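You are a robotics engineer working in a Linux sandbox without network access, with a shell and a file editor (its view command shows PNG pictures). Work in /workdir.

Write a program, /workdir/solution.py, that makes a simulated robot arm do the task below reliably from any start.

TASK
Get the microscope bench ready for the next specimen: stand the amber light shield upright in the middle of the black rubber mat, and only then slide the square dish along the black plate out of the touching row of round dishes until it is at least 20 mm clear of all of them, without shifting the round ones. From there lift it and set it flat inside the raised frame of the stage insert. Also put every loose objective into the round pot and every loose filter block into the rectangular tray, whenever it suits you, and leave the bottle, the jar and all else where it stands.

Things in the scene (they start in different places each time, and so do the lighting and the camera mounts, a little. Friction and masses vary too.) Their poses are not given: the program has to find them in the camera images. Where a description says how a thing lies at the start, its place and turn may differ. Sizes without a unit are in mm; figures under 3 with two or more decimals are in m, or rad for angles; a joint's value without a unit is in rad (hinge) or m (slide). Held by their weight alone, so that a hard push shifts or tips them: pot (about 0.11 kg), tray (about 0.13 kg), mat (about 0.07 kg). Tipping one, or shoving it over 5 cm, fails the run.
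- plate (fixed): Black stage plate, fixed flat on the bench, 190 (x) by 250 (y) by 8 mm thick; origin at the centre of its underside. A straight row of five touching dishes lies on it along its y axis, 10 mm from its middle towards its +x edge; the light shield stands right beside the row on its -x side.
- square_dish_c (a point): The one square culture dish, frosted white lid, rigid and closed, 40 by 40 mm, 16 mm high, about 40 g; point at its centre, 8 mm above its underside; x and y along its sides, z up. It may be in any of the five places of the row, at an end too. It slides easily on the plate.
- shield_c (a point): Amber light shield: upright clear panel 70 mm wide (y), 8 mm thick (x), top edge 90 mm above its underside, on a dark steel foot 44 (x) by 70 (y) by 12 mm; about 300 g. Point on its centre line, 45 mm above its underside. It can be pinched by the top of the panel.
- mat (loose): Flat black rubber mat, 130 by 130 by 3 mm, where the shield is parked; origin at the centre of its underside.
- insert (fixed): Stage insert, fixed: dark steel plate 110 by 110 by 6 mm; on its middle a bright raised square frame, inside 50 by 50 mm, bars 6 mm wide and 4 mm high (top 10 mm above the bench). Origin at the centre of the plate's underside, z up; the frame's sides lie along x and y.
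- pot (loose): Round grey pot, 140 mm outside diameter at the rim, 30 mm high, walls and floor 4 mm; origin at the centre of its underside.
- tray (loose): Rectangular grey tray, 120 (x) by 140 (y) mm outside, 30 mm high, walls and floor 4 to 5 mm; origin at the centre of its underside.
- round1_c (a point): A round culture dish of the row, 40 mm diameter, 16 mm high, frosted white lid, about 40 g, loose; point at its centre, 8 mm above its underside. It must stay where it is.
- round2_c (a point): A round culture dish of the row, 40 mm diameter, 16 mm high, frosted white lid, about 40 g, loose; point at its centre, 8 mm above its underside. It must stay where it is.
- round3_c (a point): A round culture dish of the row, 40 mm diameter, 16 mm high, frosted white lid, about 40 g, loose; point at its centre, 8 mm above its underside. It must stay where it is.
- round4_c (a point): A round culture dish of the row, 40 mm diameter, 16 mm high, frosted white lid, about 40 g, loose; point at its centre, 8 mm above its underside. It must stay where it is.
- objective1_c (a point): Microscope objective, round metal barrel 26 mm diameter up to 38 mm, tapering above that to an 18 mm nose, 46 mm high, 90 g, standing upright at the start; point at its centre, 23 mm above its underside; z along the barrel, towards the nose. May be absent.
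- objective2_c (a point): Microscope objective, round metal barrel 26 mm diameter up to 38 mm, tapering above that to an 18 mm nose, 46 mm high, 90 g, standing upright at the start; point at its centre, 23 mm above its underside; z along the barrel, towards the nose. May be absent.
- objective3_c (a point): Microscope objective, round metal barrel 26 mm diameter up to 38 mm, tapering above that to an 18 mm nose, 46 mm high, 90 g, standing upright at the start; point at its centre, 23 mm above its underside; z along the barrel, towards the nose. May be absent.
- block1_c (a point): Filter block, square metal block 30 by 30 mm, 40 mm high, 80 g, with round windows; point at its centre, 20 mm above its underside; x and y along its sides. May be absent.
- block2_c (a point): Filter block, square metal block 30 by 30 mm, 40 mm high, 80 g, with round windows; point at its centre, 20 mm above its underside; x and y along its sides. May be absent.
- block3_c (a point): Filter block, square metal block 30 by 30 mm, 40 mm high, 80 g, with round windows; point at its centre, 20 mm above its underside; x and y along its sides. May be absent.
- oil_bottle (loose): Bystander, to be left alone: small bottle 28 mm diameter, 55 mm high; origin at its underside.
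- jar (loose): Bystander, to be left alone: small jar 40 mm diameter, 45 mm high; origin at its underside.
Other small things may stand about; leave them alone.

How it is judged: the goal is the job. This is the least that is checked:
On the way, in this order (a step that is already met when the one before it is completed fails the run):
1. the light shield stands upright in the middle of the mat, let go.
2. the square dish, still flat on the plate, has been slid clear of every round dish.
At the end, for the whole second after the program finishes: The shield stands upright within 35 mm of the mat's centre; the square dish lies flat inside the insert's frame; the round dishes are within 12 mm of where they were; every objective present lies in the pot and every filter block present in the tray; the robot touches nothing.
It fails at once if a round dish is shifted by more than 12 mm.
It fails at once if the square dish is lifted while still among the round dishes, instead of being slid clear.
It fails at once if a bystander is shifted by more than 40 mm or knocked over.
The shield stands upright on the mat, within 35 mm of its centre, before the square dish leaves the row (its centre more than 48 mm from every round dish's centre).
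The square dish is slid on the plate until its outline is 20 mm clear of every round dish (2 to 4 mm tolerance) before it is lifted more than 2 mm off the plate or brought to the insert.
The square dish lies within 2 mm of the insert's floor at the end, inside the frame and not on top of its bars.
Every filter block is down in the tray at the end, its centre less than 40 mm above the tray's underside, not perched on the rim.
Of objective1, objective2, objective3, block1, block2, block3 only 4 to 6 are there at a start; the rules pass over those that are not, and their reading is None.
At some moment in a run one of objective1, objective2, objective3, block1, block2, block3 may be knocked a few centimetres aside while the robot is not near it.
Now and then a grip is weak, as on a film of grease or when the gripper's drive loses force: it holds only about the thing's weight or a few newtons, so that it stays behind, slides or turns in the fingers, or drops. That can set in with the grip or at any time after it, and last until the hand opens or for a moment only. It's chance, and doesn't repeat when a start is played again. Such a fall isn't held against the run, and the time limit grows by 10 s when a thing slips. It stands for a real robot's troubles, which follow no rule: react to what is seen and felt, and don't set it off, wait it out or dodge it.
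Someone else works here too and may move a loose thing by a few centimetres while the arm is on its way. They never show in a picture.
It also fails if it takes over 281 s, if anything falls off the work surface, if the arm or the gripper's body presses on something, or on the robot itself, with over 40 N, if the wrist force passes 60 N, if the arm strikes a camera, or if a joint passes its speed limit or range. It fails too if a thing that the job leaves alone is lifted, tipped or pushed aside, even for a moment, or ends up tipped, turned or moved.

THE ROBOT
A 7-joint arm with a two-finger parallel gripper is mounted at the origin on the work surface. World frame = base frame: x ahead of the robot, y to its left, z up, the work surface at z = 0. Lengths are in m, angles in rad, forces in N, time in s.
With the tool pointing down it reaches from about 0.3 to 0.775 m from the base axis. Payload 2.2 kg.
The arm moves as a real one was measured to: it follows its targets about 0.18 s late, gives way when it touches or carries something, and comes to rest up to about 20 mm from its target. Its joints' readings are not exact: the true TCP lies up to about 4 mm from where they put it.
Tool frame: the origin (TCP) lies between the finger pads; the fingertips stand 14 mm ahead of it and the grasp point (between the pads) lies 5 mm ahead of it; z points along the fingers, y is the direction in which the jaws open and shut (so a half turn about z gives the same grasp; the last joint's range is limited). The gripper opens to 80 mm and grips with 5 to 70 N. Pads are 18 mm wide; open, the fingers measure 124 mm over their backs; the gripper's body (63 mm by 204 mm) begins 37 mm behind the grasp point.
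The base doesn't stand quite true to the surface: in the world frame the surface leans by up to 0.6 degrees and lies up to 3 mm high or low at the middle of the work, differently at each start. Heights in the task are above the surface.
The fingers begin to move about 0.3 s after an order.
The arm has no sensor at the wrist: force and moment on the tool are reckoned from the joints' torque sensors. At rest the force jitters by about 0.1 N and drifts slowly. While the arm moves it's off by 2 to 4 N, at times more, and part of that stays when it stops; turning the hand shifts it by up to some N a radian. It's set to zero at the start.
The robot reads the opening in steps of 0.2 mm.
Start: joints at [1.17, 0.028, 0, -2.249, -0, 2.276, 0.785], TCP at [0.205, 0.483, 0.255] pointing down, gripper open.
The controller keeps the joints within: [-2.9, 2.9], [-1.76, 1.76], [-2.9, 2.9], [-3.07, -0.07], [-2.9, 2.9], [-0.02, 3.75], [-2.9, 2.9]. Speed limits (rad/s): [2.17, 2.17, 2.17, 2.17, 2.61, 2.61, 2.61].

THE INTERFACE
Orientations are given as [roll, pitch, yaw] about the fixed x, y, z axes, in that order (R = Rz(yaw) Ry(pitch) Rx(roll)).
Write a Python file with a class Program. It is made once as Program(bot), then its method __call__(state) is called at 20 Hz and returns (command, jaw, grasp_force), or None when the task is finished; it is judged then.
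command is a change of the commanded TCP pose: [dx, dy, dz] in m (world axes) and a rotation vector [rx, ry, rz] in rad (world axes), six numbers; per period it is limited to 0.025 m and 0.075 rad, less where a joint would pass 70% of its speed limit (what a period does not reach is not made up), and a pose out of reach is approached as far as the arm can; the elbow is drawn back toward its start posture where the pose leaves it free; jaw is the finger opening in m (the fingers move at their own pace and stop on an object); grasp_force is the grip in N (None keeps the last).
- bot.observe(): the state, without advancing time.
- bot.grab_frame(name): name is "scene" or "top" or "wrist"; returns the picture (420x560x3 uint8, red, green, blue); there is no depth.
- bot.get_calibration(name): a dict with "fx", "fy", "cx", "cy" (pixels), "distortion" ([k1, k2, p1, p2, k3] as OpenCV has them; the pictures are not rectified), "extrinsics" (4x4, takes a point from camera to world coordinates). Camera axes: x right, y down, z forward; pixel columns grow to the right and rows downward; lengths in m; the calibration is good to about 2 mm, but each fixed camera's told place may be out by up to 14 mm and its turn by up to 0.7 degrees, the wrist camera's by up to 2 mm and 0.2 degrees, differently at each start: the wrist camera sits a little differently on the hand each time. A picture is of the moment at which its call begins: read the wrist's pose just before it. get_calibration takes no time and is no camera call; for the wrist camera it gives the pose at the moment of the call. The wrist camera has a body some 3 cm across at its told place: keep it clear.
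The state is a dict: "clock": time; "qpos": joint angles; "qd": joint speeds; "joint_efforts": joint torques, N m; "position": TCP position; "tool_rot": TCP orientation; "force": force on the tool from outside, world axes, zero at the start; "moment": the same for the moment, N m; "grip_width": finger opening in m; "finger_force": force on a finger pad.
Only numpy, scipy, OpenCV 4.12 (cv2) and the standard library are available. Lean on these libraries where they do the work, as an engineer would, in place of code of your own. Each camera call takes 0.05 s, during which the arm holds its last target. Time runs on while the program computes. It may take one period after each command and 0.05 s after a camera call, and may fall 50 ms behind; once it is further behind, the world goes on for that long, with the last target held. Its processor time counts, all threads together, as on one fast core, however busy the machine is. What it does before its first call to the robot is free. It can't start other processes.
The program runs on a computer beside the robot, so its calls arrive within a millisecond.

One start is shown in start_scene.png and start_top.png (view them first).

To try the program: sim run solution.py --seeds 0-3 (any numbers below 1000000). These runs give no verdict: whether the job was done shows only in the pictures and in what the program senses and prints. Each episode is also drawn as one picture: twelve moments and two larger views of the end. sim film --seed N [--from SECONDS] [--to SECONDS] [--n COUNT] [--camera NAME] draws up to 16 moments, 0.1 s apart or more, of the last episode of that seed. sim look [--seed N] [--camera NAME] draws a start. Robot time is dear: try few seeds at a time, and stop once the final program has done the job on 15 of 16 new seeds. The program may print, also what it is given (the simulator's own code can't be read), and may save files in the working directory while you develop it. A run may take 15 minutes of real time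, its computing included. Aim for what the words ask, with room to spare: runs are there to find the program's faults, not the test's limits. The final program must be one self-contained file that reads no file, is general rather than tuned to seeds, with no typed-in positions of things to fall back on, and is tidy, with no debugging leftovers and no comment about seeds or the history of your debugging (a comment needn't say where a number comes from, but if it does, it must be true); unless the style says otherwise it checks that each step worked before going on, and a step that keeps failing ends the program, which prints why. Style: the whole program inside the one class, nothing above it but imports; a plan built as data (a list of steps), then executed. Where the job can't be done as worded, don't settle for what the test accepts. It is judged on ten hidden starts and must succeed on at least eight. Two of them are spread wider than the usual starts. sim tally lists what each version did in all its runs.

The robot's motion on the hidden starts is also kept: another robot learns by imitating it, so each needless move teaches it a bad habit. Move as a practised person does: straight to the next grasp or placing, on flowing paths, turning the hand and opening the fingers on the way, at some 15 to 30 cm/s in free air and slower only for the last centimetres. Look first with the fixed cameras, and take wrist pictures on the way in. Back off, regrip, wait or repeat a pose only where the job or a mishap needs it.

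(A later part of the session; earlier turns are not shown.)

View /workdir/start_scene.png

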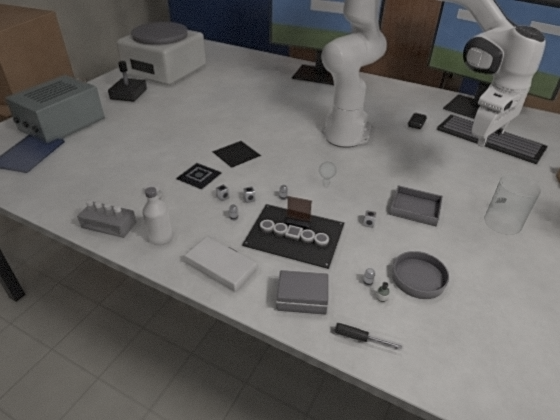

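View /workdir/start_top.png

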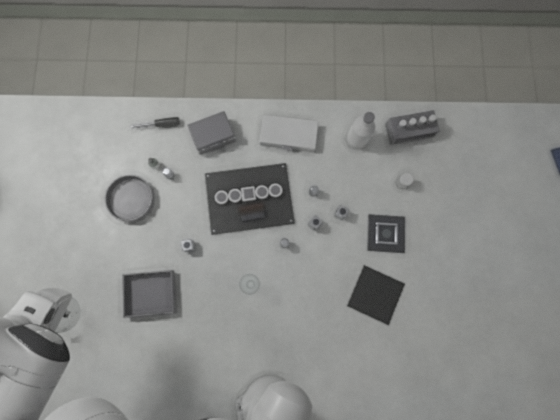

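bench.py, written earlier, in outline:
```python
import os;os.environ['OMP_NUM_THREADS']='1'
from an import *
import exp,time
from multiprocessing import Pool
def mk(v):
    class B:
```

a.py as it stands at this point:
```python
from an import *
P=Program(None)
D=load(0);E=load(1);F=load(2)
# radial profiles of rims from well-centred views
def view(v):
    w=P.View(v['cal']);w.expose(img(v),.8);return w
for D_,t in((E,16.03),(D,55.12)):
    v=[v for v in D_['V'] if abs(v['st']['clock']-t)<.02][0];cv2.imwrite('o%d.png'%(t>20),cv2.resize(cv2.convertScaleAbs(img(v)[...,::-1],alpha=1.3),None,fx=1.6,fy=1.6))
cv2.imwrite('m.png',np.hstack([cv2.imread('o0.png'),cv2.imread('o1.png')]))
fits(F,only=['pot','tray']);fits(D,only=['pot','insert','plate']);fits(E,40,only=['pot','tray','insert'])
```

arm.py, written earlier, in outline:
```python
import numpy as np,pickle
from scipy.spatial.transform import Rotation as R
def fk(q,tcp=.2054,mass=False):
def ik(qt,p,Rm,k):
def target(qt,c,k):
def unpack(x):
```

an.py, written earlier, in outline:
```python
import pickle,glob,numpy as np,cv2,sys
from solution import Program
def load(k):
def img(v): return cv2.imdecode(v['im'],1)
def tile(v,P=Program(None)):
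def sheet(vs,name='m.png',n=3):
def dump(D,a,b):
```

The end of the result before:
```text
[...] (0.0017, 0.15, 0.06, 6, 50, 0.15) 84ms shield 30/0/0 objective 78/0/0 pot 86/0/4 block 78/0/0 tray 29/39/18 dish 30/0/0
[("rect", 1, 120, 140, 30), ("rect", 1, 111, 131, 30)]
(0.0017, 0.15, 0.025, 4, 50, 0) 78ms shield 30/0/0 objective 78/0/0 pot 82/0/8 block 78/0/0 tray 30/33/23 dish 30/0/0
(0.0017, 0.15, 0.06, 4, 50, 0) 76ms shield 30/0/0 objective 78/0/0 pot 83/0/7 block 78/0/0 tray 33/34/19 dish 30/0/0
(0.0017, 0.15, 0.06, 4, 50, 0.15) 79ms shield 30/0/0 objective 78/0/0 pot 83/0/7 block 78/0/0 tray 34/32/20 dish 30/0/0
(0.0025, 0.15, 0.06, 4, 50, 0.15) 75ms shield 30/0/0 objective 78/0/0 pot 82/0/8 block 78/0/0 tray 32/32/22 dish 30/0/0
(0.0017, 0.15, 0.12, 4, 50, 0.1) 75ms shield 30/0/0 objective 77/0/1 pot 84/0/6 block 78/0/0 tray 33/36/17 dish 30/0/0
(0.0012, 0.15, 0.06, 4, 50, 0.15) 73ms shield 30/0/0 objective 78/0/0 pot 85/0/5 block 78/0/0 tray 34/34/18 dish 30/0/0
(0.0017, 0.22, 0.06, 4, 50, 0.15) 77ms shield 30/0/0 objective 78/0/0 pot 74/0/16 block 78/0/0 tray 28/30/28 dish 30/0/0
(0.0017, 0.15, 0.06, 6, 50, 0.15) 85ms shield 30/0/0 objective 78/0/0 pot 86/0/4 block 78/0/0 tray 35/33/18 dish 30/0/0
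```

```bash
cd /workdir; export TR='[("rect", 0, 120, 140, 30), ("rect", 1, 112, 132, 30)]'; cat > a.py <<'E'
from bench import *
exp.MM,exp.HOLD,exp.FAINT,exp.CAND,exp.CNT,exp.NEU=.0014,.15,.06,4,50,0
T=[]
for v,sh,gt,up in C:
    if sh!='tray':continue
    P,w=mk(v);P.heights={'a':gt[:3]};q,p=P.match(w,P.Thing(sh,gt),sh,.06,.25);d=(p-gt)[:3]@P.turn(gt[3])*1e3;print(round(v['st']['clock'],1),round(q,2),d)
    if P.apart(p,gt)>.004 or q<.5:
        im=cv2.convertScaleAbs(img(v)[...,::-1],alpha=1.3);im[w.free<1]//=2
        for x in P.marks(w,sh,p,300)[1]:cv2.circle(im,np.int32(np.round(x)),1,(0,255,0),-1)
        cv2.putText(im,'%.1f %.2f %s'%(v['st']['clock'],q,d),(3,16),0,.55,(0,0,255),2);T.append(im)
T=(T[::2]+T*2)[:12];cv2.imwrite('m.png',np.vstack([np.hstack(T[j:j+3]) for j in range(0,12,3)]))
E
python3 a.py
```

View /workdir/m.png

```text
44.4 0.88 [-0.3  3.7 -1.3]
44.7 0.83 [-1.5  3.8 -1.2]
45.0 0.82 [-2.6  4.2 -0.1]
45.3 0.85 [-3.   4.5 -0.1]
45.6 0.83 [-3.2  4.8  0.1]
45.9 0.82 [-3.4  4.6  0. ]
46.2 0.86 [-3.6  4.9  0.1]
46.5 0.87 [-3.6  4.8  0.2]
52.7 0.78 [ 0.4  4.2 -2.6]
53.0 0.89 [-0.6  3.3 -1.9]
53.3 0.87 [-0.7  3.5 -1.3]
53.6 0.92 [-0.4  3.3 -1.4]
53.9 0.94 [ 0.1  3.1 -1.3]
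54.2 0 [ 0.   0.  -0.3]
54.5 0 [ 0.   0.  -0.3]
54.8 0.74 [  0.  -10.   -0.5]
55.1 0 [ 0.   0.  -0.3]
55.4 0 [ 0.   0.  -0.3]
55.7 0 [ 0.   0.  -0.3]
61.5 0.86 [ 1.4  0.2 -1. ]
61.8 0.95 [ 0.2 -4.3  0. ]
62.1 0.94 [-0.8 -0.3  0.1]
62.4 0.83 [-1.6  0.1  0.3]
56.4 0.92 [-0.5 -5.3 -0.1]
56.7 0.89 [ 0.4 -8.9 -0.5]
57.0 0 [ 0.   0.  -0.1]
57.3 0 [ 0.   0.  -0.1]
75.4 0.77 [-0.6 -4.9  0.2]
75.7 0.82 [-0.2 -4.8 -0.2]
76.0 0.82 [ 0.1 -4.7 -0.2]
76.3 0.82 [ 0.1 -4.5 -0.3]
76.6 0.82 [ 0.1 -4.6 -0.3]
76.9 0.82 [ 0.1 -4.6 -0.3]
77.2 0.82 [ 0.  -4.7 -0.3]
16.4 0.9 [-0.4 -1.3 -0.3]
16.7 0.95 [ 0.6 -0.7 -0.8]
17.0 0 [0.  0.  0.1]
43.1 0.81 [-0.4  0.1 -0.6]
43.4 0.82 [-0.1  0.2 -0.4]
49.5 0.84 [-1.  -0.6 -0.1]
49.8 0.95 [-0.3 -0.6 -0.4]
50.1 0.94 [ 0.3 -0.5 -0.7]
50.4 0.95 [ 0.7 -0.1 -0.7]
```

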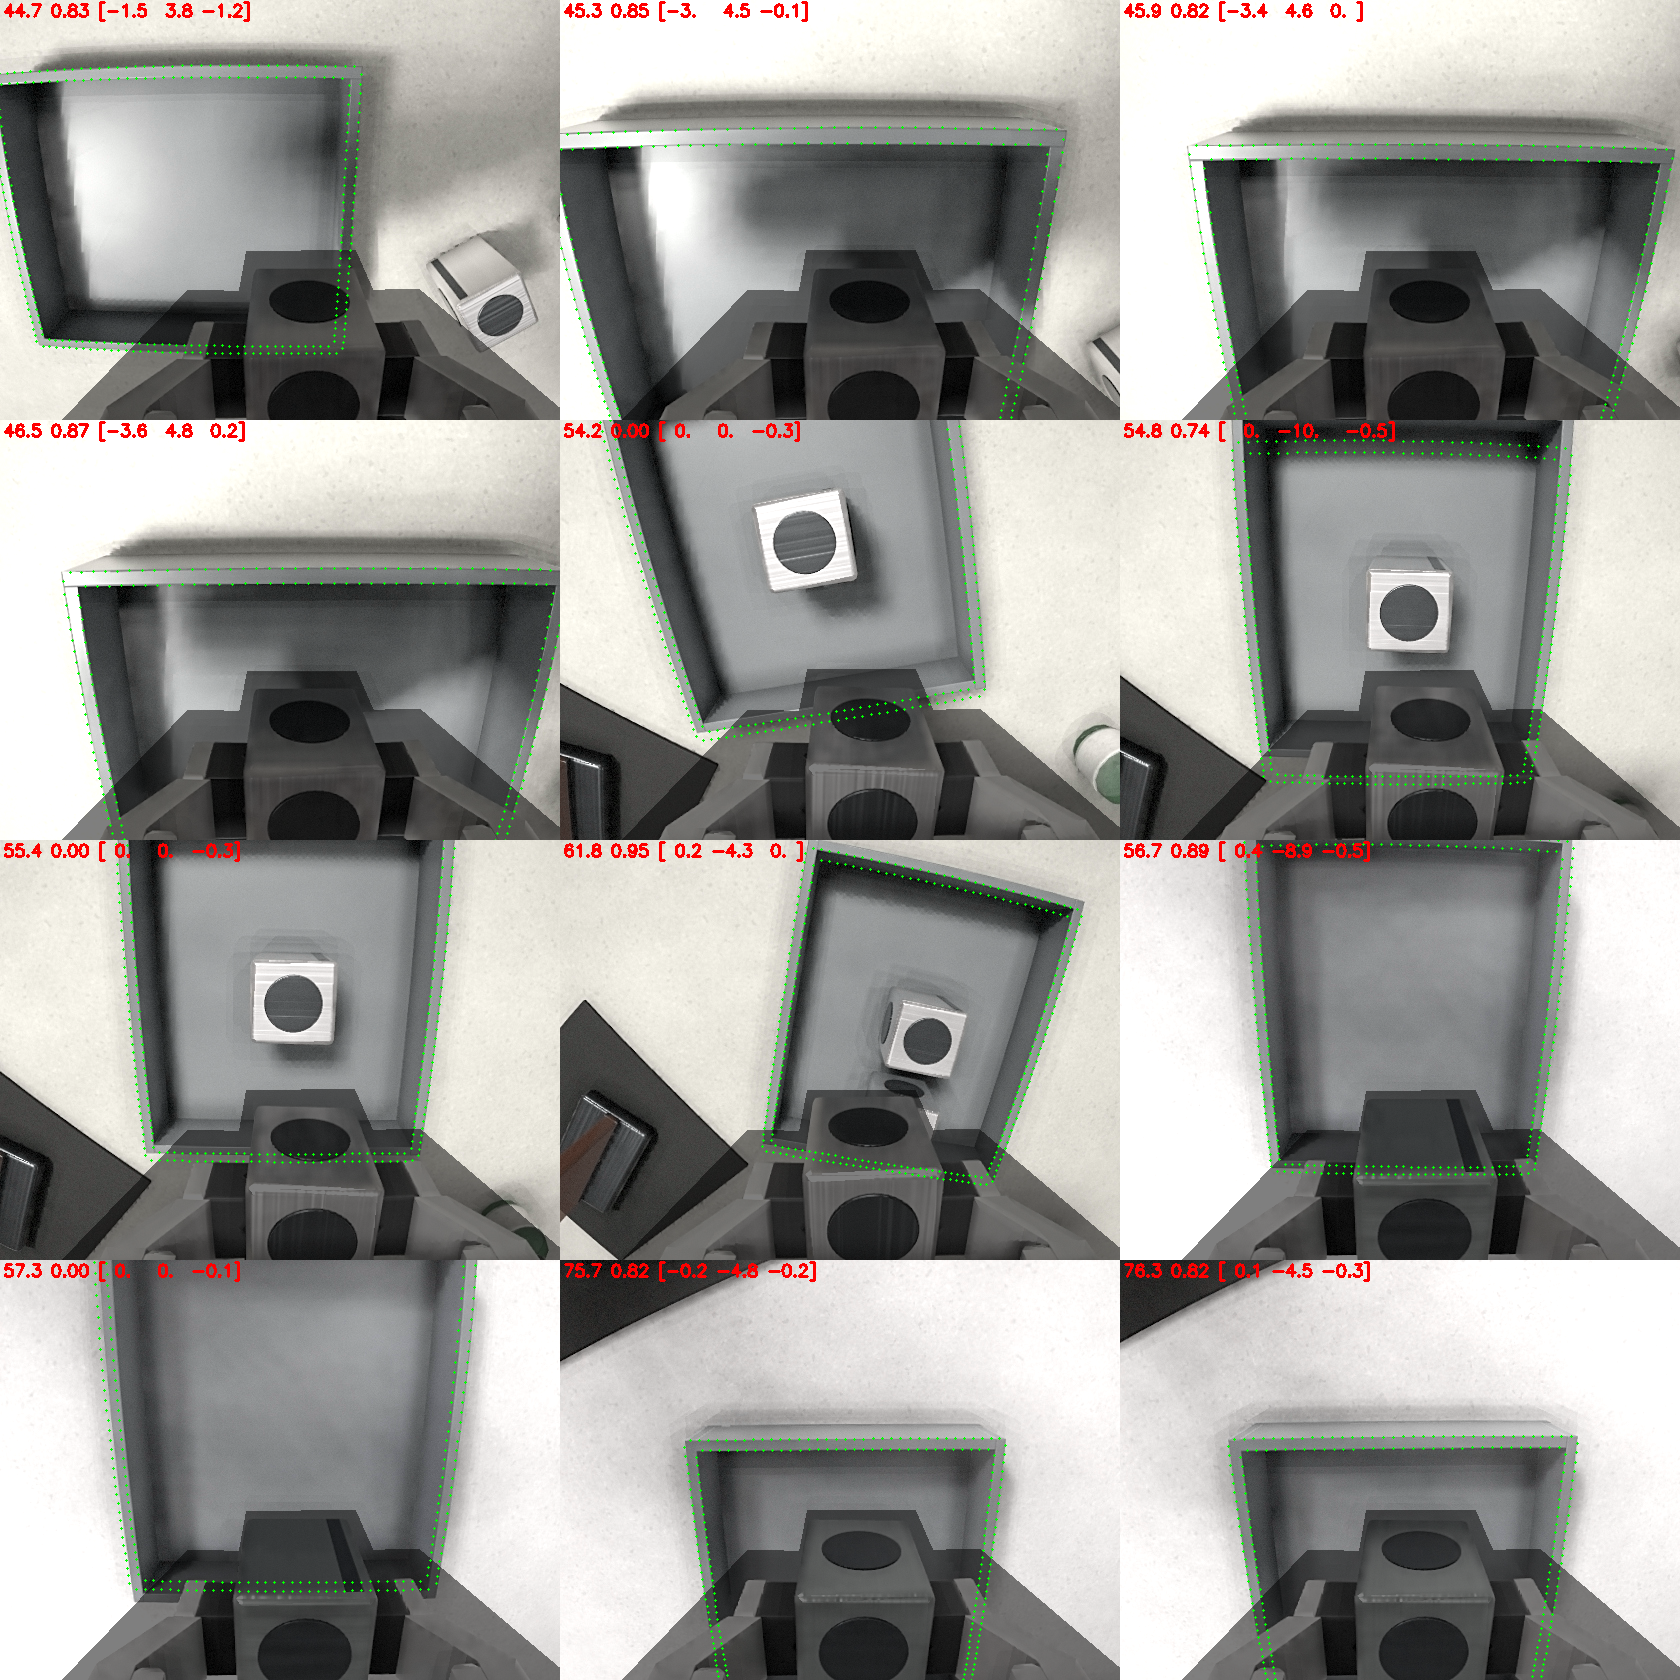

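```bash
cd /workdir; cat > tune2.py <<'E'
import os;os.environ['OMP_NUM_THREADS']=os.environ['OPENBLAS_NUM_THREADS']='1'
from arm import *
import an,sys
from multiprocessing import Pool
x,k=pickle.load(open('fit.pkl','rb'));P0=unpack(x)
ST=np.array([2.6,5.3,1.3,3.9,11.7,8.3,12.9])/1000
SEG=[]
for kk,a,b in((0,10.3,34),(0,60.8,74),(1,50,63),(1,79,88),(2,0,19),(2,60,70)):
    L=[l for l in an.load(kk)['L'] if a<=l[0]['clock']<=b];SEG.append(L)
def sim(L,G,fs):
    kp,ki,ld,d,gf,lam,eps,kd,lim,la,slow,leak,gw=G
    P=dict(P0);P['fr']=P0['fr']*fs
    q=L[0][0]['qpos'].copy();qd=q*0;qt=q.copy();qts=[qt];cp,cR,_=fk(q);cR=R.from_matrix(cR);I=np.zeros(6);T=0;ep=np.zeros(6);H=[];out=[];V=[];t0=L[0][0]['clock'];pr=L[0][1];pt=t0-.05;pv=np.zeros(4);sc=np.array([1,1,1,3,3,3]);S=ST*gf*np.array([1,1,1,1,gw,gw,gw])
    for st,aim,e,jaw,ph,cpu,sent in L:
        now=st['clock']+(.05 if cpu>.015 else 0)*0
        while t0+T*.05<now-.03:
            p,Rm,J,M=fk(q,mass=True);qts.append(qt);q,qd=advance(P,q,qd,qts,T,M,J,n=3);T+=1;V.append(J[:3]@qd)
        p,Rm,J,M=fk(q,mass=True);v=(aim-pr)/(now-pt);acc=(v-pv)/(now-pt);pr,pt,pv=aim,now,v
        H.append((now+.05,*aim));h=np.array(H[-9:]);m=np.array([np.interp(now-d,h[:,0],h[:,i+1]) for i in range(4)])
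        err=np.r_[m[:3]-p,(R.from_euler('xyz',[np.pi,0,m[3]])*R.from_matrix(Rm).inv()).as_rotvec()]
        tw=np.r_[v[:3],0,0,v[3]];busy=1/(1+(np.linalg.norm(v[:2])/slow)**2)
        I=I*(1-min(1,leak*.05)*(1-busy))+busy*ki*.05*np.clip(err,-lim*sc,lim*sc);I=np.clip(I,-.02*sc,.02*sc)
        Jp=np.linalg.pinv(J)
        o=ld*tw+la*np.r_[acc[:3].clip(-.8,.8),0,0,0]+kp*err+kd*(err-ep)/.05+I+J@(S*np.tanh(Jp@(tw+lam*err)/eps));ep=err
        c=np.r_[aim[:3]+o[:3]-cp,(R.from_rotvec(o[3:])*R.from_euler('xyz',[np.pi,0,aim[3]])*cR.inv()).as_rotvec()]
        c/=max(1,np.linalg.norm(c[:3])/.0249,np.linalg.norm(c[3:])/.0749,np.max(abs(Jp@c)/LIM)/.85)
        cp=cp+c[:3];cR=R.from_rotvec(c[3:])*cR;qt=target(qt,c,k);qts.append(qt)
        q,qd=advance(P,q,qd,qts,T,M,J,n=3);T+=1;V.append(J[:3]@qd)
        if ph=='slide':
            u=np.array([np.cos(aim[3]),np.sin(aim[3])]);w=(err[:2]@u*1e3)**2*6
        elif np.linalg.norm(v[:2])<.03:w=((err*[1e3,1e3,400,150,150,80])**2).sum()
        else:w=.03*((err*[1e3,1e3,1e3,150,150,80])**2).sum()
        out.append(np.r_[err*1e3,e*1e3,w])
    return np.array(out)[10:],(np.diff(V,2,axis=0)**2).sum(1).mean()*1e4
def run(a):
    r=[sim(L,*a) for L in SEG];return np.vstack([o for o,j in r])[:,-1].mean(),np.mean([j for o,j in r])
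G0=[.22,3.7,.06,.12,1,3,.008,.05,.004,0,100,0,1]
if __name__=='__main__':
    np.set_printoptions(precision=2,suppress=True,linewidth=200)
    o=np.vstack([sim(L,G0,1)[0] for L in SEG]);print(o.std(0),[round(np.corrcoef(o[:,i],o[:,i+6])[0,1],2) for i in range(6)],run((G0,1)))
    mu=np.log([.25,4,.06,.12,1.1,4,.008,.05,.006,.004,.08,1.5,1]);sd=np.array([.5,.4,.4,.2,.3,.6,.6,.4,.5,.8,.8,.8,.3]);pool=Pool(4);rng=np.random.default_rng(0)
    for it in range(14):
        X=mu+sd*rng.normal(size=(24,13));r=np.array(pool.map(run,[(np.exp(x),1.1) for x in X]));c=r[:,0]+.6*r[:,1];b=X[np.argsort(c)[:6]]
        sd=.7*sd+.3*np.sqrt(((b-mu)**2).mean(0));mu=b.mean(0);print(r[c.argmin()],np.exp(mu).round(4).tolist())
    for f in(.7,1,1.4):print(run((np.exp(mu),f)),run((G0,f)))
E
time python3 tune2.py
```

```text
[ 3.98  2.97  4.1   3.54  5.02  8.11  5.26  3.28  3.46  3.37  5.31  8.66 12.23] [np.float64(0.89), np.float64(0.89), np.float64(0.76), np.float64(0.77), np.float64(0.64), np.float64(0.94)] (np.float64(7.053981732428236), np.float64(2.1284053969311443))
[4.85 1.87] [0.3727, 3.2936, 0.0515, 0.127, 0.8194, 4.5664, 0.0068, 0.0412, 0.0046, 0.0043, 0.1052, 1.2776, 0.9556]
[4.54 2.05] [0.4322, 2.7801, 0.0468, 0.1298, 0.9979, 4.1149, 0.0086, 0.0437, 0.0049, 0.0057, 0.0927, 1.3461, 0.8632]
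[4.04 1.76] [0.4513, 3.2398, 0.0409, 0.1297, 0.9028, 2.7339, 0.0111, 0.038, 0.0043, 0.0054, 0.1002, 1.123, 1.1338]
[3.76 2.23] [0.5671, 3.2975, 0.0418, 0.1339, 0.9635, 2.3297, 0.0136, 0.0416, 0.0044, 0.006, 0.0945, 1.0264, 1.2015]
[3.3  2.42] [0.5257, 3.3772, 0.0448, 0.1441, 1.1981, 2.0583, 0.0119, 0.0401, 0.0041, 0.0068, 0.108, 1.1703, 1.1383]
[3.45 2.  ] [0.4885, 3.0051, 0.0351, 0.1407, 1.1164, 1.6055, 0.0123, 0.0466, 0.0043, 0.0074, 0.0909, 1.7974, 1.1064]
[3.61 2.27] [0.5711, 3.4542, 0.0343, 0.1441, 1.0793, 1.4194, 0.0145, 0.0489, 0.0046, 0.0069, 0.0593, 3.0917, 1.0169]
[3.71 2.09] [0.5631, 3.5051, 0.0335, 0.1531, 1.251, 1.5387, 0.0104, 0.0445, 0.0048, 0.0061, 0.0544, 3.3769, 1.0371]
[3.6  1.93] [0.5651, 3.4206, 0.0375, 0.1525, 1.1529, 0.974, 0.0091, 0.0431, 0.0064, 0.007, 0.0571, 2.6308, 1.0781]
[3.33 1.9 ] [0.5321, 3.7144, 0.0368, 0.1494, 1.2189, 1.1139, 0.0089, 0.0384, 0.0055, 0.0079, 0.0712, 2.6099, 1.1035]
[3.21 2.13] [0.5684, 3.577, 0.0374, 0.1566, 1.1196, 1.0471, 0.0152, 0.0404, 0.0045, 0.0079, 0.0697, 3.2863, 1.2527]
[3.25 1.98] [0.5328, 3.6527, 0.0358, 0.1597, 1.194, 1.2048, 0.0155, 0.0405, 0.0049, 0.0071, 0.0659, 2.9102, 1.3191]
[3.13 2.1 ] [0.5069, 3.8238, 0.0395, 0.1555, 1.2175, 1.3225, 0.0154, 0.0426, 0.0056, 0.007, 0.07, 3.0421, 1.4332]
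[3.19 1.99] [0.5306, 4.0875, 0.0398, 0.1572, 1.0576, 1.2739, 0.0156, 0.0439, 0.006, 0.0066, 0.069, 3.4523, 1.5381]
(np.float64(2.1971015634004822), np.float64(1.882691106873759)) (np.float64(5.3278385541406275), np.float64(1.9939270450496744))
(np.float64(2.7998714208687745), np.float64(1.975613506862233)) (np.float64(7.053981732428236), np.float64(2.1284053969311443))
(np.float64(4.154483427283126), np.float64(2.2682557166349047)) (np.float64(11.072151236453635), np.float64(2.3384224496716266))

real	3m36.443s
user	12m49.395s
sys	0m0.408s
```

```bash
cd /workdir; python3 -c "
from an import *
D=load(2);dump(D,64.4,66.3);print([(s,p*[1e3,1e3,1e3,57.3]) for s,p in D['things'][:1]]);fits(D,61,70);dump(D,67.3,69.3)
for l in D['L']:
  if 64.7<l[0]['clock']<66: print(l[0]['qd']*100,(l[6]-l[0]['position'])*1e3)
"
```

```text
64.43 pick [662.9   4.8  27.8] aim [662.8   4.7  27.   76.5] e [-0.2 -0.1 -0.9 -0.8 -0.1 -1.9] F [ 1.  -2.1  1.4] w 47.2 ff 0.0 jaw 0.0 cpu 0
64.48 pick [662.9   4.8  27.8] aim [662.8   4.7  27.8  76.5] e [-0.2 -0.1 -0.9 -0.8 -0.1 -1.9] F [ 1.2 -2.1  1.4] w 42.4 ff 0.0 jaw 0.0 cpu 0
64.53 pick [662.9   4.8  27.8] aim [662.8   4.7  27.8  76.5] e [-0.2 -0.1 -0.9 -0.8 -0.1 -1.9] F [ 1.3 -2.2  1.4] w 39.7 ff 30.0 jaw 0.0 cpu 0
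64.58 pick [662.9   4.8  27.8] aim [662.8   4.7  27.8  76.5] e [-0.2 -0.1 -0.9 -0.8 -0.1 -1.9] F [ 1.1 -2.1  1.5] w 39.7 ff 30.0 jaw 0.0 cpu 0
64.63 pick [662.9   4.8  27.8] aim [662.8   4.7  27.8  76.5] e [-0.2 -0.1 -0.9 -0.8 -0.1 -1.9] F [ 1.1 -2.1  1.6] w 39.7 ff 30.0 jaw 0.0 cpu 0
64.68 slid [662.9   4.8  27.8] aim [660.8   5.2  27.8  76.5] e [-0.2 -0.1  0.  -0.9 -0.1 -0.7] F [ 1.2 -2.3  1.5] w 39.7 ff 30.0 jaw 0.0 cpu 1
64.73 slid [662.9   4.8  27.8] aim [657.4   6.   27.8  76.5] e [-0.2 -0.1  0.  -0.9 -0.1 -0.6] F [ 1.1 -2.3  1.6] w 39.7 ff 30.0 jaw 0.0 cpu 0
64.78 slid [663.    4.8  27.8] aim [654.    6.8  27.8  76.5] e [-0.2 -0.1  0.  -0.9 -0.  -0.4] F [ 0.9 -2.5  1.4] w 39.7 ff 30.0 jaw 0.0 cpu 0
64.83 slid [663.3   5.1  27.8] aim [650.6   7.6  27.8  76.5] e [-1.7 -0.2  0.  -1.2  1.6  0.2] F [ 1.1 -2.6  0.7] w 39.7 ff 30.0 jaw 0.0 cpu 0
64.88 slid [663.5   5.6  27.7] aim [647.2   8.5  27.8  76.5] e [-4.7  0.1  0.  -1.4  4.3  1. ] F [-1.1 -3.9  8.8] w 39.7 ff 30.0 jaw 0.0 cpu 0
64.93 slid [663.5   5.7  27.7] aim [643.8   9.3  27.8  76.5] e [-8.1  0.8  0.  -1.3  7.   1.8] F [ 0.2 -4.7  8.5] w 39.7 ff 30.0 jaw 0.0 cpu 0
64.98 slid [663.3   5.8  27.7] aim [640.4  10.1  27.8  76.5] e [-11.3   1.5   0.   -1.3  11.5   2. ] F [ 3.  -4.6  7.6] w 39.7 ff 30.0 jaw 0.0 cpu 0
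65.03 slid [662.7   6.1  27.8] aim [637.   10.9  27.8  76.5] e [-14.1   2.1   0.   -1.1  17.5   2.2] F [ 4.1 -4.   8.4] w 39.7 ff 30.0 jaw 0.0 cpu 0
65.08 slid [661.1   6.8  27.9] aim [633.6  11.8  27.8  76.5] e [-15.9   2.2   0.   -1.1  21.8   2.3] F [ 5.1 -3.4  8. ] w 39.7 ff 30.0 jaw 0.0 cpu 0
65.13 slid [658.2   8.   27.9] aim [630.2  12.6  27.8  76.5] e [-16.5   1.8   0.   -1.   22.6   2.2] F [ 4.9 -3.2  7.7] w 39.7 ff 30.0 jaw 0.0 cpu 0
65.18 slid [654.6   9.5  27.9] aim [626.8  13.4  27.8  76.5] e [-16.2   1.1   0.   -1.1  20.6   2. ] F [ 4.5 -2.   7.2] w 39.7 ff 30.0 jaw 0.0 cpu 0
65.23 slid [650.6  11.2  27.8] aim [623.4  14.2  27.8  76.5] e [-15.6   0.2   0.   -1.2  17.7   1.6] F [ 4.6 -1.4  6.1] w 39.7 ff 30.0 jaw 0.0 cpu 0
65.28 slid [646.7  12.8  27.8] aim [620.   15.1  27.8  76.5] e [-15.1  -0.6   0.   -1.3  15.8   1.2] F [ 3.6 -1.1  5.9] w 39.7 ff 30.0 jaw 0.0 cpu 0
65.33 slid [643.   14.2  27.8] aim [616.6  15.9  27.8  76.5] e [-14.8  -1.1   0.   -1.4  15.1   1. ] F [ 3.  -0.3  6.4] w 39.7 ff 30.0 jaw 0.0 cpu 0
65.38 slid [639.4  15.4  27.7] aim [613.2  16.7  27.8  76.5] e [-14.7  -1.5   0.   -1.5  14.9   1. ] F [ 3.1 -1.1  7.2] w 39.7 ff 30.0 jaw 0.0 cpu 0
65.43 slid [635.8  16.4  27.7] aim [610.1  17.5  27.8  76.5] e [-14.4  -1.7   0.   -1.8  14.    1.1] F [ 2.8 -0.8  6.9] w 39.7 ff 30.0 jaw 0.0 cpu 0
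65.48 slid [631.9  17.3  27.7] aim [607.3  18.2  27.8  76.5] e [-14.   -1.7   0.   -2.1  12.2   1.2] F [ 2.6 -1.3  6.5] w 39.7 ff 30.0 jaw 0.0 cpu 0
65.53 slid [627.9  18.   27.6] aim [604.9  18.7  27.8  76.5] e [-13.4  -1.6   0.   -2.4   9.9   1.2] F [ 2.8 -2.   6.8] w 39.7 ff 30.0 jaw 0.0 cpu 0
65.58 slid [624.   18.7  27.6] aim [602.9  19.2  27.8  76.5] e [-12.7  -1.6   0.   -2.5   7.6   0.9] F [ 2.6 -1.8  6.4] w 39.7 ff 30.0 jaw 0.0 cpu 0
65.63 slid [620.2  19.4  27.5] aim [601.2  19.6  27.8  76.5] e [-11.8  -1.5   0.   -2.5   5.6   0.6] F [ 2.9 -0.9  6.2] w 39.7 ff 30.0 jaw 0.0 cpu 0
65.68 slid [616.7  19.9  27.5] aim [599.9  19.9  27.8  76.5] e [-10.9  -1.4   0.   -2.4   3.9   0.2] F [ 3.2 -1.5  5.9] w 39.7 ff 30.0 jaw 0.0 cpu 0
65.73 slid [613.6  20.3  27.5] aim [598.8  20.2  27.8  76.5] e [-9.9 -1.3  0.  -2.4  2.4 -0.1] F [ 3.5 -1.3  5.2] w 39.7 ff 30.0 jaw 0.0 cpu 0
65.78 slid [610.8  20.6  27.5] aim [598.1  20.4  27.8  76.5] e [-9.  -1.1  0.  -2.3  1.  -0.3] F [ 2.6 -0.8  4.7] w 39.7 ff 30.0 jaw 0.0 cpu 0
65.83 slid [608.5  20.8  27.4] aim [597.5  20.5  27.8  76.5] e [-8.1 -1.   0.  -2.2 -0.2 -0.3] F [ 2.2 -0.7  4.3] w 39.7 ff 30.0 jaw 0.0 cpu 0
65.88 slid [606.5  20.9  27.4] aim [597.2  20.6  27.8  76.5] e [-7.2 -0.8  0.  -2.2 -0.9 -0.4] F [ 2.2 -0.5  3.8] w 39.7 ff 30.0 jaw 0.0 cpu 0
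65.93 slid [604.9  20.9  27.4] aim [597.   20.7  27.8  76.5] e [-6.5 -0.6  0.  -2.2 -1.1 -0.5] F [ 2.7 -0.2  3.9] w 39.7 ff 30.0 jaw 0.0 cpu 0
65.98 slid [603.6  20.9  27.4] aim [596.8  20.7  27.8  76.5] e [-5.8 -0.4  0.  -2.1 -1.1 -0.5] F [3.3 0.2 3.8] w 39.7 ff 30.0 jaw 0.0 cpu 0
66.03 slid [602.4  20.9  27.4] aim [596.8  20.7  27.8  76.5] e [-5.1 -0.3  0.  -2.1 -1.1 -0.5] F [ 3.6 -0.1  3.8] w 39.7 ff 30.0 jaw 0.0 cpu 0
66.08 plac [601.4  20.8  27.4] aim [596.6  19.2  29.1  76.9] e [-4.4 -0.2  0.4 -2.1 -1.2 -0.5] F [ 3.9 -0.   3.9] w 39.7 ff 30.0 jaw 0.0 cpu 0
66.13 plac [600.6  20.8  27.4] aim [596.5  16.1  31.6  77.8] e [-3.7 -0.1  0.4 -2.  -1.3 -0.5] F [3.4 0.2 4.1] w 39.7 ff 30.0 jaw 0.0 cpu 0
66.18 plac [599.8  20.7  27.5] aim [596.2  11.4  35.3  79. ] e [-3.  -0.   0.3 -1.5 -1.7 -1.4] F [3.6 0.3 3.1] w 39.7 ff 30.0 jaw 0.0 cpu 1
66.23 plac [598.5  20.4  27.6] aim [595.9   5.1  40.3  80. ] e [-1.8 -0.6  1.   1.5 -3.2 -2.2] F [3.1 1.  0.2] w 39.7 ff 30.0 jaw 0.0 cpu 0
66.28 plac [596.5  19.5  27.9] aim [595.6  -2.8  46.3  80.8] e [ 0.1 -2.2  2.7  5.6 -5.6 -0.1] F [ 2.3  1.9 -2.3] w 39.7 ff 30.0 jaw 0.0 cpu 0
[('plate', array([672.7,  82. ,  -3.5, -13.6]))]
62.08 z151 dish 0.81 [662.8  -1.9   6.9 -13.7] view 0.85 0.06 None
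62.38 z148 dish 0.84 [663.2   0.7   6.8 -13.5] view 1.00 0.06 None
62.38 z148 round 0.90 [681.8  79.4   6.9 -11.7] view 1.00 0.009 None
62.38 z148 round 0.89 [672.5  40.1   6.9 -11.7] view 1.00 0.009 None
62.68 z141 dish 0.93 [663.2   2.5   7.2 -13.5] view 1.00 0.06 None
62.68 z141 plate 0.95 [672.7  82.   -3.5 -13.6] view 0.59 0.009 None
62.98 z109 dish 0.94 [663.    3.6   6.2 -13.6] view 1.00 0.06 None
63.28 z69 dish 0.92 [662.8   4.7   6.5 -13.5] view 1.00 0.06 None
68.18 z50 insert 0.94 [ 583.2 -314.8   -4.7   -9.1] view 0.44 0.06 [  1.6  -0.  -19.3 -90.1]
69.68 z38 dish 0.82 [ 585.1 -315.9    3.3   -8.7] view 1.00 0.02 None
67.38 plac [ 575.8 -235.1  111.8] aim [ 584.5 -271.2  106.    82.6] e [10.3 -1.2 -1.9 -1.9 -2.7 -0.9] F [ 1.3  1.4 -1.3] w 39.7 ff 30.0 jaw 0.0 cpu 0
67.43 plac [ 575.4 -245.3  110.9] aim [ 584.2 -279.4  102.9   82.6] e [10.2 -2.2 -1.  -2.2 -2.9 -0.2] F [-0.1 -0.4 -1.3] w 39.7 ff 30.0 jaw 0.0 cpu 1
67.48 plac [ 575.2 -253.8  109.8] aim [ 583.9 -286.8   99.2   82.6] e [ 9.9 -3.8 -1.  -2.3 -3.1 -0. ] F [-1.7  0.8 -1.4] w 39.7 ff 30.0 jaw 0.0 cpu 0
67.53 plac [ 575.5 -262.2  108.3] aim [ 583.6 -293.4   95.2   82.6] e [ 9.2 -5.1 -1.5 -2.  -2.6 -1.1] F [-1.5  0.2  0.5] w 39.7 ff 30.0 jaw 0.0 cpu 0
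67.58 plac [ 576.  -270.9  106.2] aim [ 583.3 -299.2   90.8   82.7] e [ 8.4 -5.2 -2.  -1.7 -1.5 -2.1] F [-1.   0.1 -0.5] w 39.7 ff 30.0 jaw 0.0 cpu 7
67.68 plac [ 577.  -288.2   99.5] aim [ 582.9 -308.5   80.5   82.9] e [ 6.8 -2.6 -2.7 -0.9  1.4 -2. ] F [ 0.4 -0.1 -0.8] w 39.7 ff 30.0 jaw 0.0 cpu 0
67.73 plac [ 577.2 -295.4   95.3] aim [ 582.8 -312.1   75.8   82.9] e [ 6.3 -1.5 -2.8 -1.1  1.4  0.5] F [0.1 0.5 1.2] w 39.7 ff 30.0 jaw 0.0 cpu 1
67.78 plac [ 577.2 -301.2   90.9] aim [ 582.6 -314.9   71.1   82.9] e [ 6.  -0.8 -3.2 -1.3  0.2  1.4] F [-0.5  1.   1.9] w 39.7 ff 30.0 jaw 0.0 cpu 0
67.83 plac [ 577.1 -305.7   85.8] aim [ 582.5 -317.2   66.7   82.9] e [ 5.9 -1.  -3.2 -2.1 -2.4  0.8] F [-0.7  0.5  1.7] w 39.7 ff 30.0 jaw 0.0 cpu 0
67.88 plac [ 577.2 -309.3   80.1] aim [ 582.5 -318.8   62.7   82.8] e [ 5.6 -1.3 -2.4 -3.  -5.1 -0.7] F [-0.1  0.2  1.3] w 39.7 ff 30.0 jaw 0.0 cpu 7
67.98 plac [ 578.7 -315.    68. ] aim [ 582.4 -320.8   55.2   82.7] e [ 3.9 -1.2  0.5 -2.6 -6.6 -2.8] F [ 0.3 -0.1 -0.1] w 39.7 ff 30.0 jaw 0.0 cpu 1
68.03 plac [ 579.6 -317.    62.4] aim [ 582.4 -321.2   52.3   82.7] e [ 2.9 -1.2  1.9 -2.  -6.7 -3.9] F [ 0.5  0.9 -0.5] w 39.7 ff 30.0 jaw 0.0 cpu 0
68.08 plac [ 580.4 -318.4   57.7] aim [ 582.4 -321.5   49.6   82.7] e [ 2.  -1.   2.8 -1.5 -6.5 -3.8] F [0.1 0.5 0.6] w 39.7 ff 30.0 jaw 0.0 cpu 0
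68.13 plac [ 581.1 -319.4   53.6] aim [ 582.4 -321.7   47.4   82.7] e [ 1.3 -1.   3.1 -1.3 -5.9 -3.3] F [ 0.9 -0.   0.7] w 39.7 ff 30.0 jaw 0.0 cpu 0
68.18 plac [ 581.7 -320.    50.2] aim [ 582.5 -319.9   45.4   82.3] e [ 0.7 -1.   3.3 -1.3 -5.5 -2.8] F [ 0.1 -0.3  0.4] w 39.7 ff 30.0 jaw 0.0 cpu 37
68.28 plac [ 582.8 -320.8   44.9] aim [ 582.7 -318.1   38.6   81.6] e [-0.5 -0.8  3.4 -0.6 -4.7 -2.7] F [ 0.4 -0.7  0.5] w 39.7 ff 30.0 jaw 0.0 cpu 0
68.33 plac [ 583.2 -321.    43. ] aim [ 582.8 -317.5   35.6   81.5] e [-0.7  0.4  3.2 -0.7 -4.6 -7. ] F [ 1.  -1.   0.6] w 39.7 ff 30.0 jaw 0.0 cpu 0
68.38 plac [ 583.1 -320.4   41.3] aim [ 582.8 -317.1   32.8   81.4] e [ -0.5   1.1   2.1  -3.2  -4.2 -10.7] F [ 0.7 -0.5  0.7] w 39.7 ff 30.0 jaw 0.0 cpu 0
68.43 plac [ 583.1 -319.6   39.1] aim [ 582.8 -316.8   30.4   81.3] e [ -0.4   1.1   0.9  -6.   -3.3 -12.3] F [ 1.1 -0.8  0.2] w 39.7 ff 30.0 jaw 0.0 cpu 0
68.48 plac [ 583.1 -318.7   36.4] aim [ 582.9 -316.6   28.1   81.3] e [ -0.4   0.9   0.4  -7.7  -2.2 -11.2] F [ 1.5 -1.1  0. ] w 39.7 ff 30.0 jaw 0.0 cpu 0
68.53 plac [ 583.2 -317.8   33.3] aim [ 582.9 -316.5   26.1   81.3] e [-0.4  0.5  0.7 -7.5 -1.4 -9.1] F [ 1.3 -1.3 -0.2] w 39.7 ff 30.0 jaw 0.0 cpu 0
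68.58 plac [ 583.3 -317.    30. ] aim [ 582.9 -316.5   24.4   81.3] e [-0.4  0.1  1.4 -6.6 -0.7 -7.7] F [ 1.3 -0.8  0.6] w 39.7 ff 30.0 jaw 0.0 cpu 0
68.63 plac [ 583.3 -316.3   26.9] aim [ 582.9 -316.4   22.9   81.3] e [-0.5 -0.4  2.1 -5.7  0.2 -8.2] F [ 1.  -0.4  0.2] w 39.7 ff 30.0 jaw 0.0 cpu 0
68.68 plac [ 583.4 -315.7   24.3] aim [ 582.9 -316.4   21.6   81.3] e [-0.5 -0.9  2.6 -4.8  1.1 -9.4] F [0.7 0.1 1. ] w 39.7 ff 30.0 jaw 0.0 cpu 0
68.73 plac [ 583.9 -315.7   23.8] aim [ 582.9 -316.4   20.5   81.3] e [-1.  -0.8  1.3 -3.7  2.8 -9.8] F [0.1 0.5 1.7] w 39.7 ff 30.0 jaw 0.0 cpu 0
68.78 plac [ 584.5 -315.9   24.1] aim [ 582.9 -316.4   19.6   81.3] e [-1.6 -0.5 -0.7 -2.9  4.2 -8.8] F [0.1 0.3 1.2] w 39.7 ff 30.0 jaw 0.0 cpu 0
68.83 plac [ 584.7 -316.    24.1] aim [ 582.9 -316.4   19.    81.3] e [-1.8 -0.4 -2.  -2.6  4.7 -6.8] F [0.2 0.  1.1] w 39.7 ff 30.0 jaw 0.0 cpu 0
68.88 rele [ 584.7 -316.    23.6] aim [ 582.9 -316.4   23.6   81.3] e [-1.8 -0.4 -2.  -2.6  4.7 -6.8] F [-1.4  1.   9.2] w 39.7 ff 30.0 jaw 54 cpu 0
68.93 rele [ 584.8 -316.1   23.6] aim [ 582.9 -316.4   23.6   81.3] e [-1.8 -0.4 -2.  -2.6  4.7 -6.8] F [-0.5 -0.2  5. ] w 39.7 ff 30.0 jaw 54 cpu 0
68.98 rele [ 584.8 -316.1   23.6] aim [ 582.9 -316.4   23.6   81.3] e [-1.8 -0.4 -2.  -2.6  4.7 -6.8] F [-0.1 -0.4  4.3] w 39.7 ff 30.0 jaw 54 cpu 0
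69.03 rele [ 584.8 -316.1   23.6] aim [ 582.9 -316.4   23.6   81.3] e [-1.8 -0.4 -2.  -2.6  4.7 -6.8] F [-0.1 -0.4  4.3] w 39.7 ff 30.0 jaw 54 cpu 0
69.08 rele [ 584.8 -316.1   23.6] aim [ 582.9 -316.4   23.6   81.3] e [-1.8 -0.4 -2.  -2.6  4.7 -6.8] F [-0.1 -0.4  4.2] w 39.7 ff 30.0 jaw 54 cpu 0
69.13 rele [ 584.8 -316.1   23.6] aim [ 582.9 -316.4   23.6   81.3] e [-1.8 -0.4 -2.  -2.6  4.7 -6.8] F [-0.1 -0.4  4.3] w 39.7 ff 30.0 jaw 54 cpu 0
69.18 rele [ 584.9 -316.1   23.6] aim [ 582.9 -316.4   23.6   81.3] e [-1.8 -0.4 -2.  -2.6  4.7 -6.8] F [-0.1 -0.4  4.2] w 39.7 ff 30.0 jaw 54 cpu 0
69.23 rele [ 584.8 -316.1   23.4] aim [ 582.9 -316.4   23.4   81.3] e [-1.8 -0.4 -2.  -2.6  4.7 -6.8] F [ 0.5 -0.5  1.7] w 42.0 ff 0.0 jaw 54 cpu 0
69.28 rele [ 584.5 -315.9   22.4] aim [ 582.9 -316.4   22.4   81.3] e [-1.8 -0.4 -2.  -2.6  4.7 -6.8] F [ 0.5 -0.5  1.8] w 45.9 ff 0.0 jaw 54 cpu 0
[0.1 0.1 0.2 0.1 0.1 0.1 0.2] [-1.2  4.8 -4. ]
[-0.1  0.1  0.5 -0.   0.   1.4  0.9] [-4.7  5.5 -6. ]
[ 0.2  0.4  1.6 -0.5  0.3  6.3  2.4] [-10.4   6.   -6. ]
[ 1.1 -0.5 -0.1 -3.1 -0.3  8.3  2.7] [-17.    6.6  -5.8]
[ 0.1 -2.7  0.1 -7.2  0.3 11.3  1. ] [-22.3   8.   -5.8]
[  0.6  -4.7  -0.2 -12.6   0.2  19.7   0.1] [-26.7   9.4  -5.8]
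[  2.   -8.5   0.  -19.1  -0.1  22.1   1.8] [-30.5  10.2  -5.9]
[  3.5 -12.1  -0.  -25.6   0.1  18.4   3. ] [-32.4  10.3  -6. ]
[  4.5 -14.7   0.  -28.9   0.1  12.2   3.8] [-32.7   9.7  -6. ]
[  5.4 -16.1   0.2 -30.4   0.    8.4   4.3] [-32.2   8.7  -6. ]
[  5.4 -16.6   0.3 -31.4  -0.    9.6   4.2] [-31.9   7.5  -6. ]
[  5.1 -16.    0.3 -31.   -0.1  12.6   4. ] [-32.2   6.5  -5.9]
[  4.  -15.4   0.5 -30.8   0.1  14.5   3.7] [-32.8   5.8  -5.9]
[  3.2 -15.4   0.7 -30.1  -0.1  14.2   3.3] [-33.5   5.2  -5.9]
[  2.4 -15.4   0.9 -30.2  -0.1  11.9   2.7] [-33.2   4.7  -5.9]
[  2.  -15.7   1.4 -30.1  -0.2  10.    2.3] [-32.2   4.1  -5.9]
[  2.4 -15.6   1.1 -29.7   0.    9.3   2. ] [-30.6   3.5  -5.9]
[  2.5 -15.    0.4 -29.2   0.1   9.5   1.5] [-28.7   2.8  -5.8]
[  2.5 -14.1  -0.1 -27.3  -0.1   9.1   1.2] [-26.6   2.3  -5.8]
[  2.1 -12.6   0.1 -24.6  -0.    9.    1. ] [-24.5   1.7  -5.8]
[  1.8 -11.5  -0.  -21.9   0.1   7.8   1. ] [-22.6   1.2  -5.8]
[  1.2  -9.7  -0.1 -18.8   0.    6.4   1. ] [-20.8   0.7  -5.7]
[  1.1  -8.3  -0.1 -16.1   0.1   5.9   0.4] [-19.3   0.4  -5.7]
[  0.5  -7.1  -0.1 -13.8   0.1   5.8  -0.1] [-18.1   0.2  -5.7]
[  0.2  -5.8  -0.1 -11.6   0.1   5.8   0.1] [-17.2   0.1  -5.7]
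[ 0.  -5.1  0.5 -9.7 -0.3  5.  -0. ] [-16.5   0.   -5.7]
```

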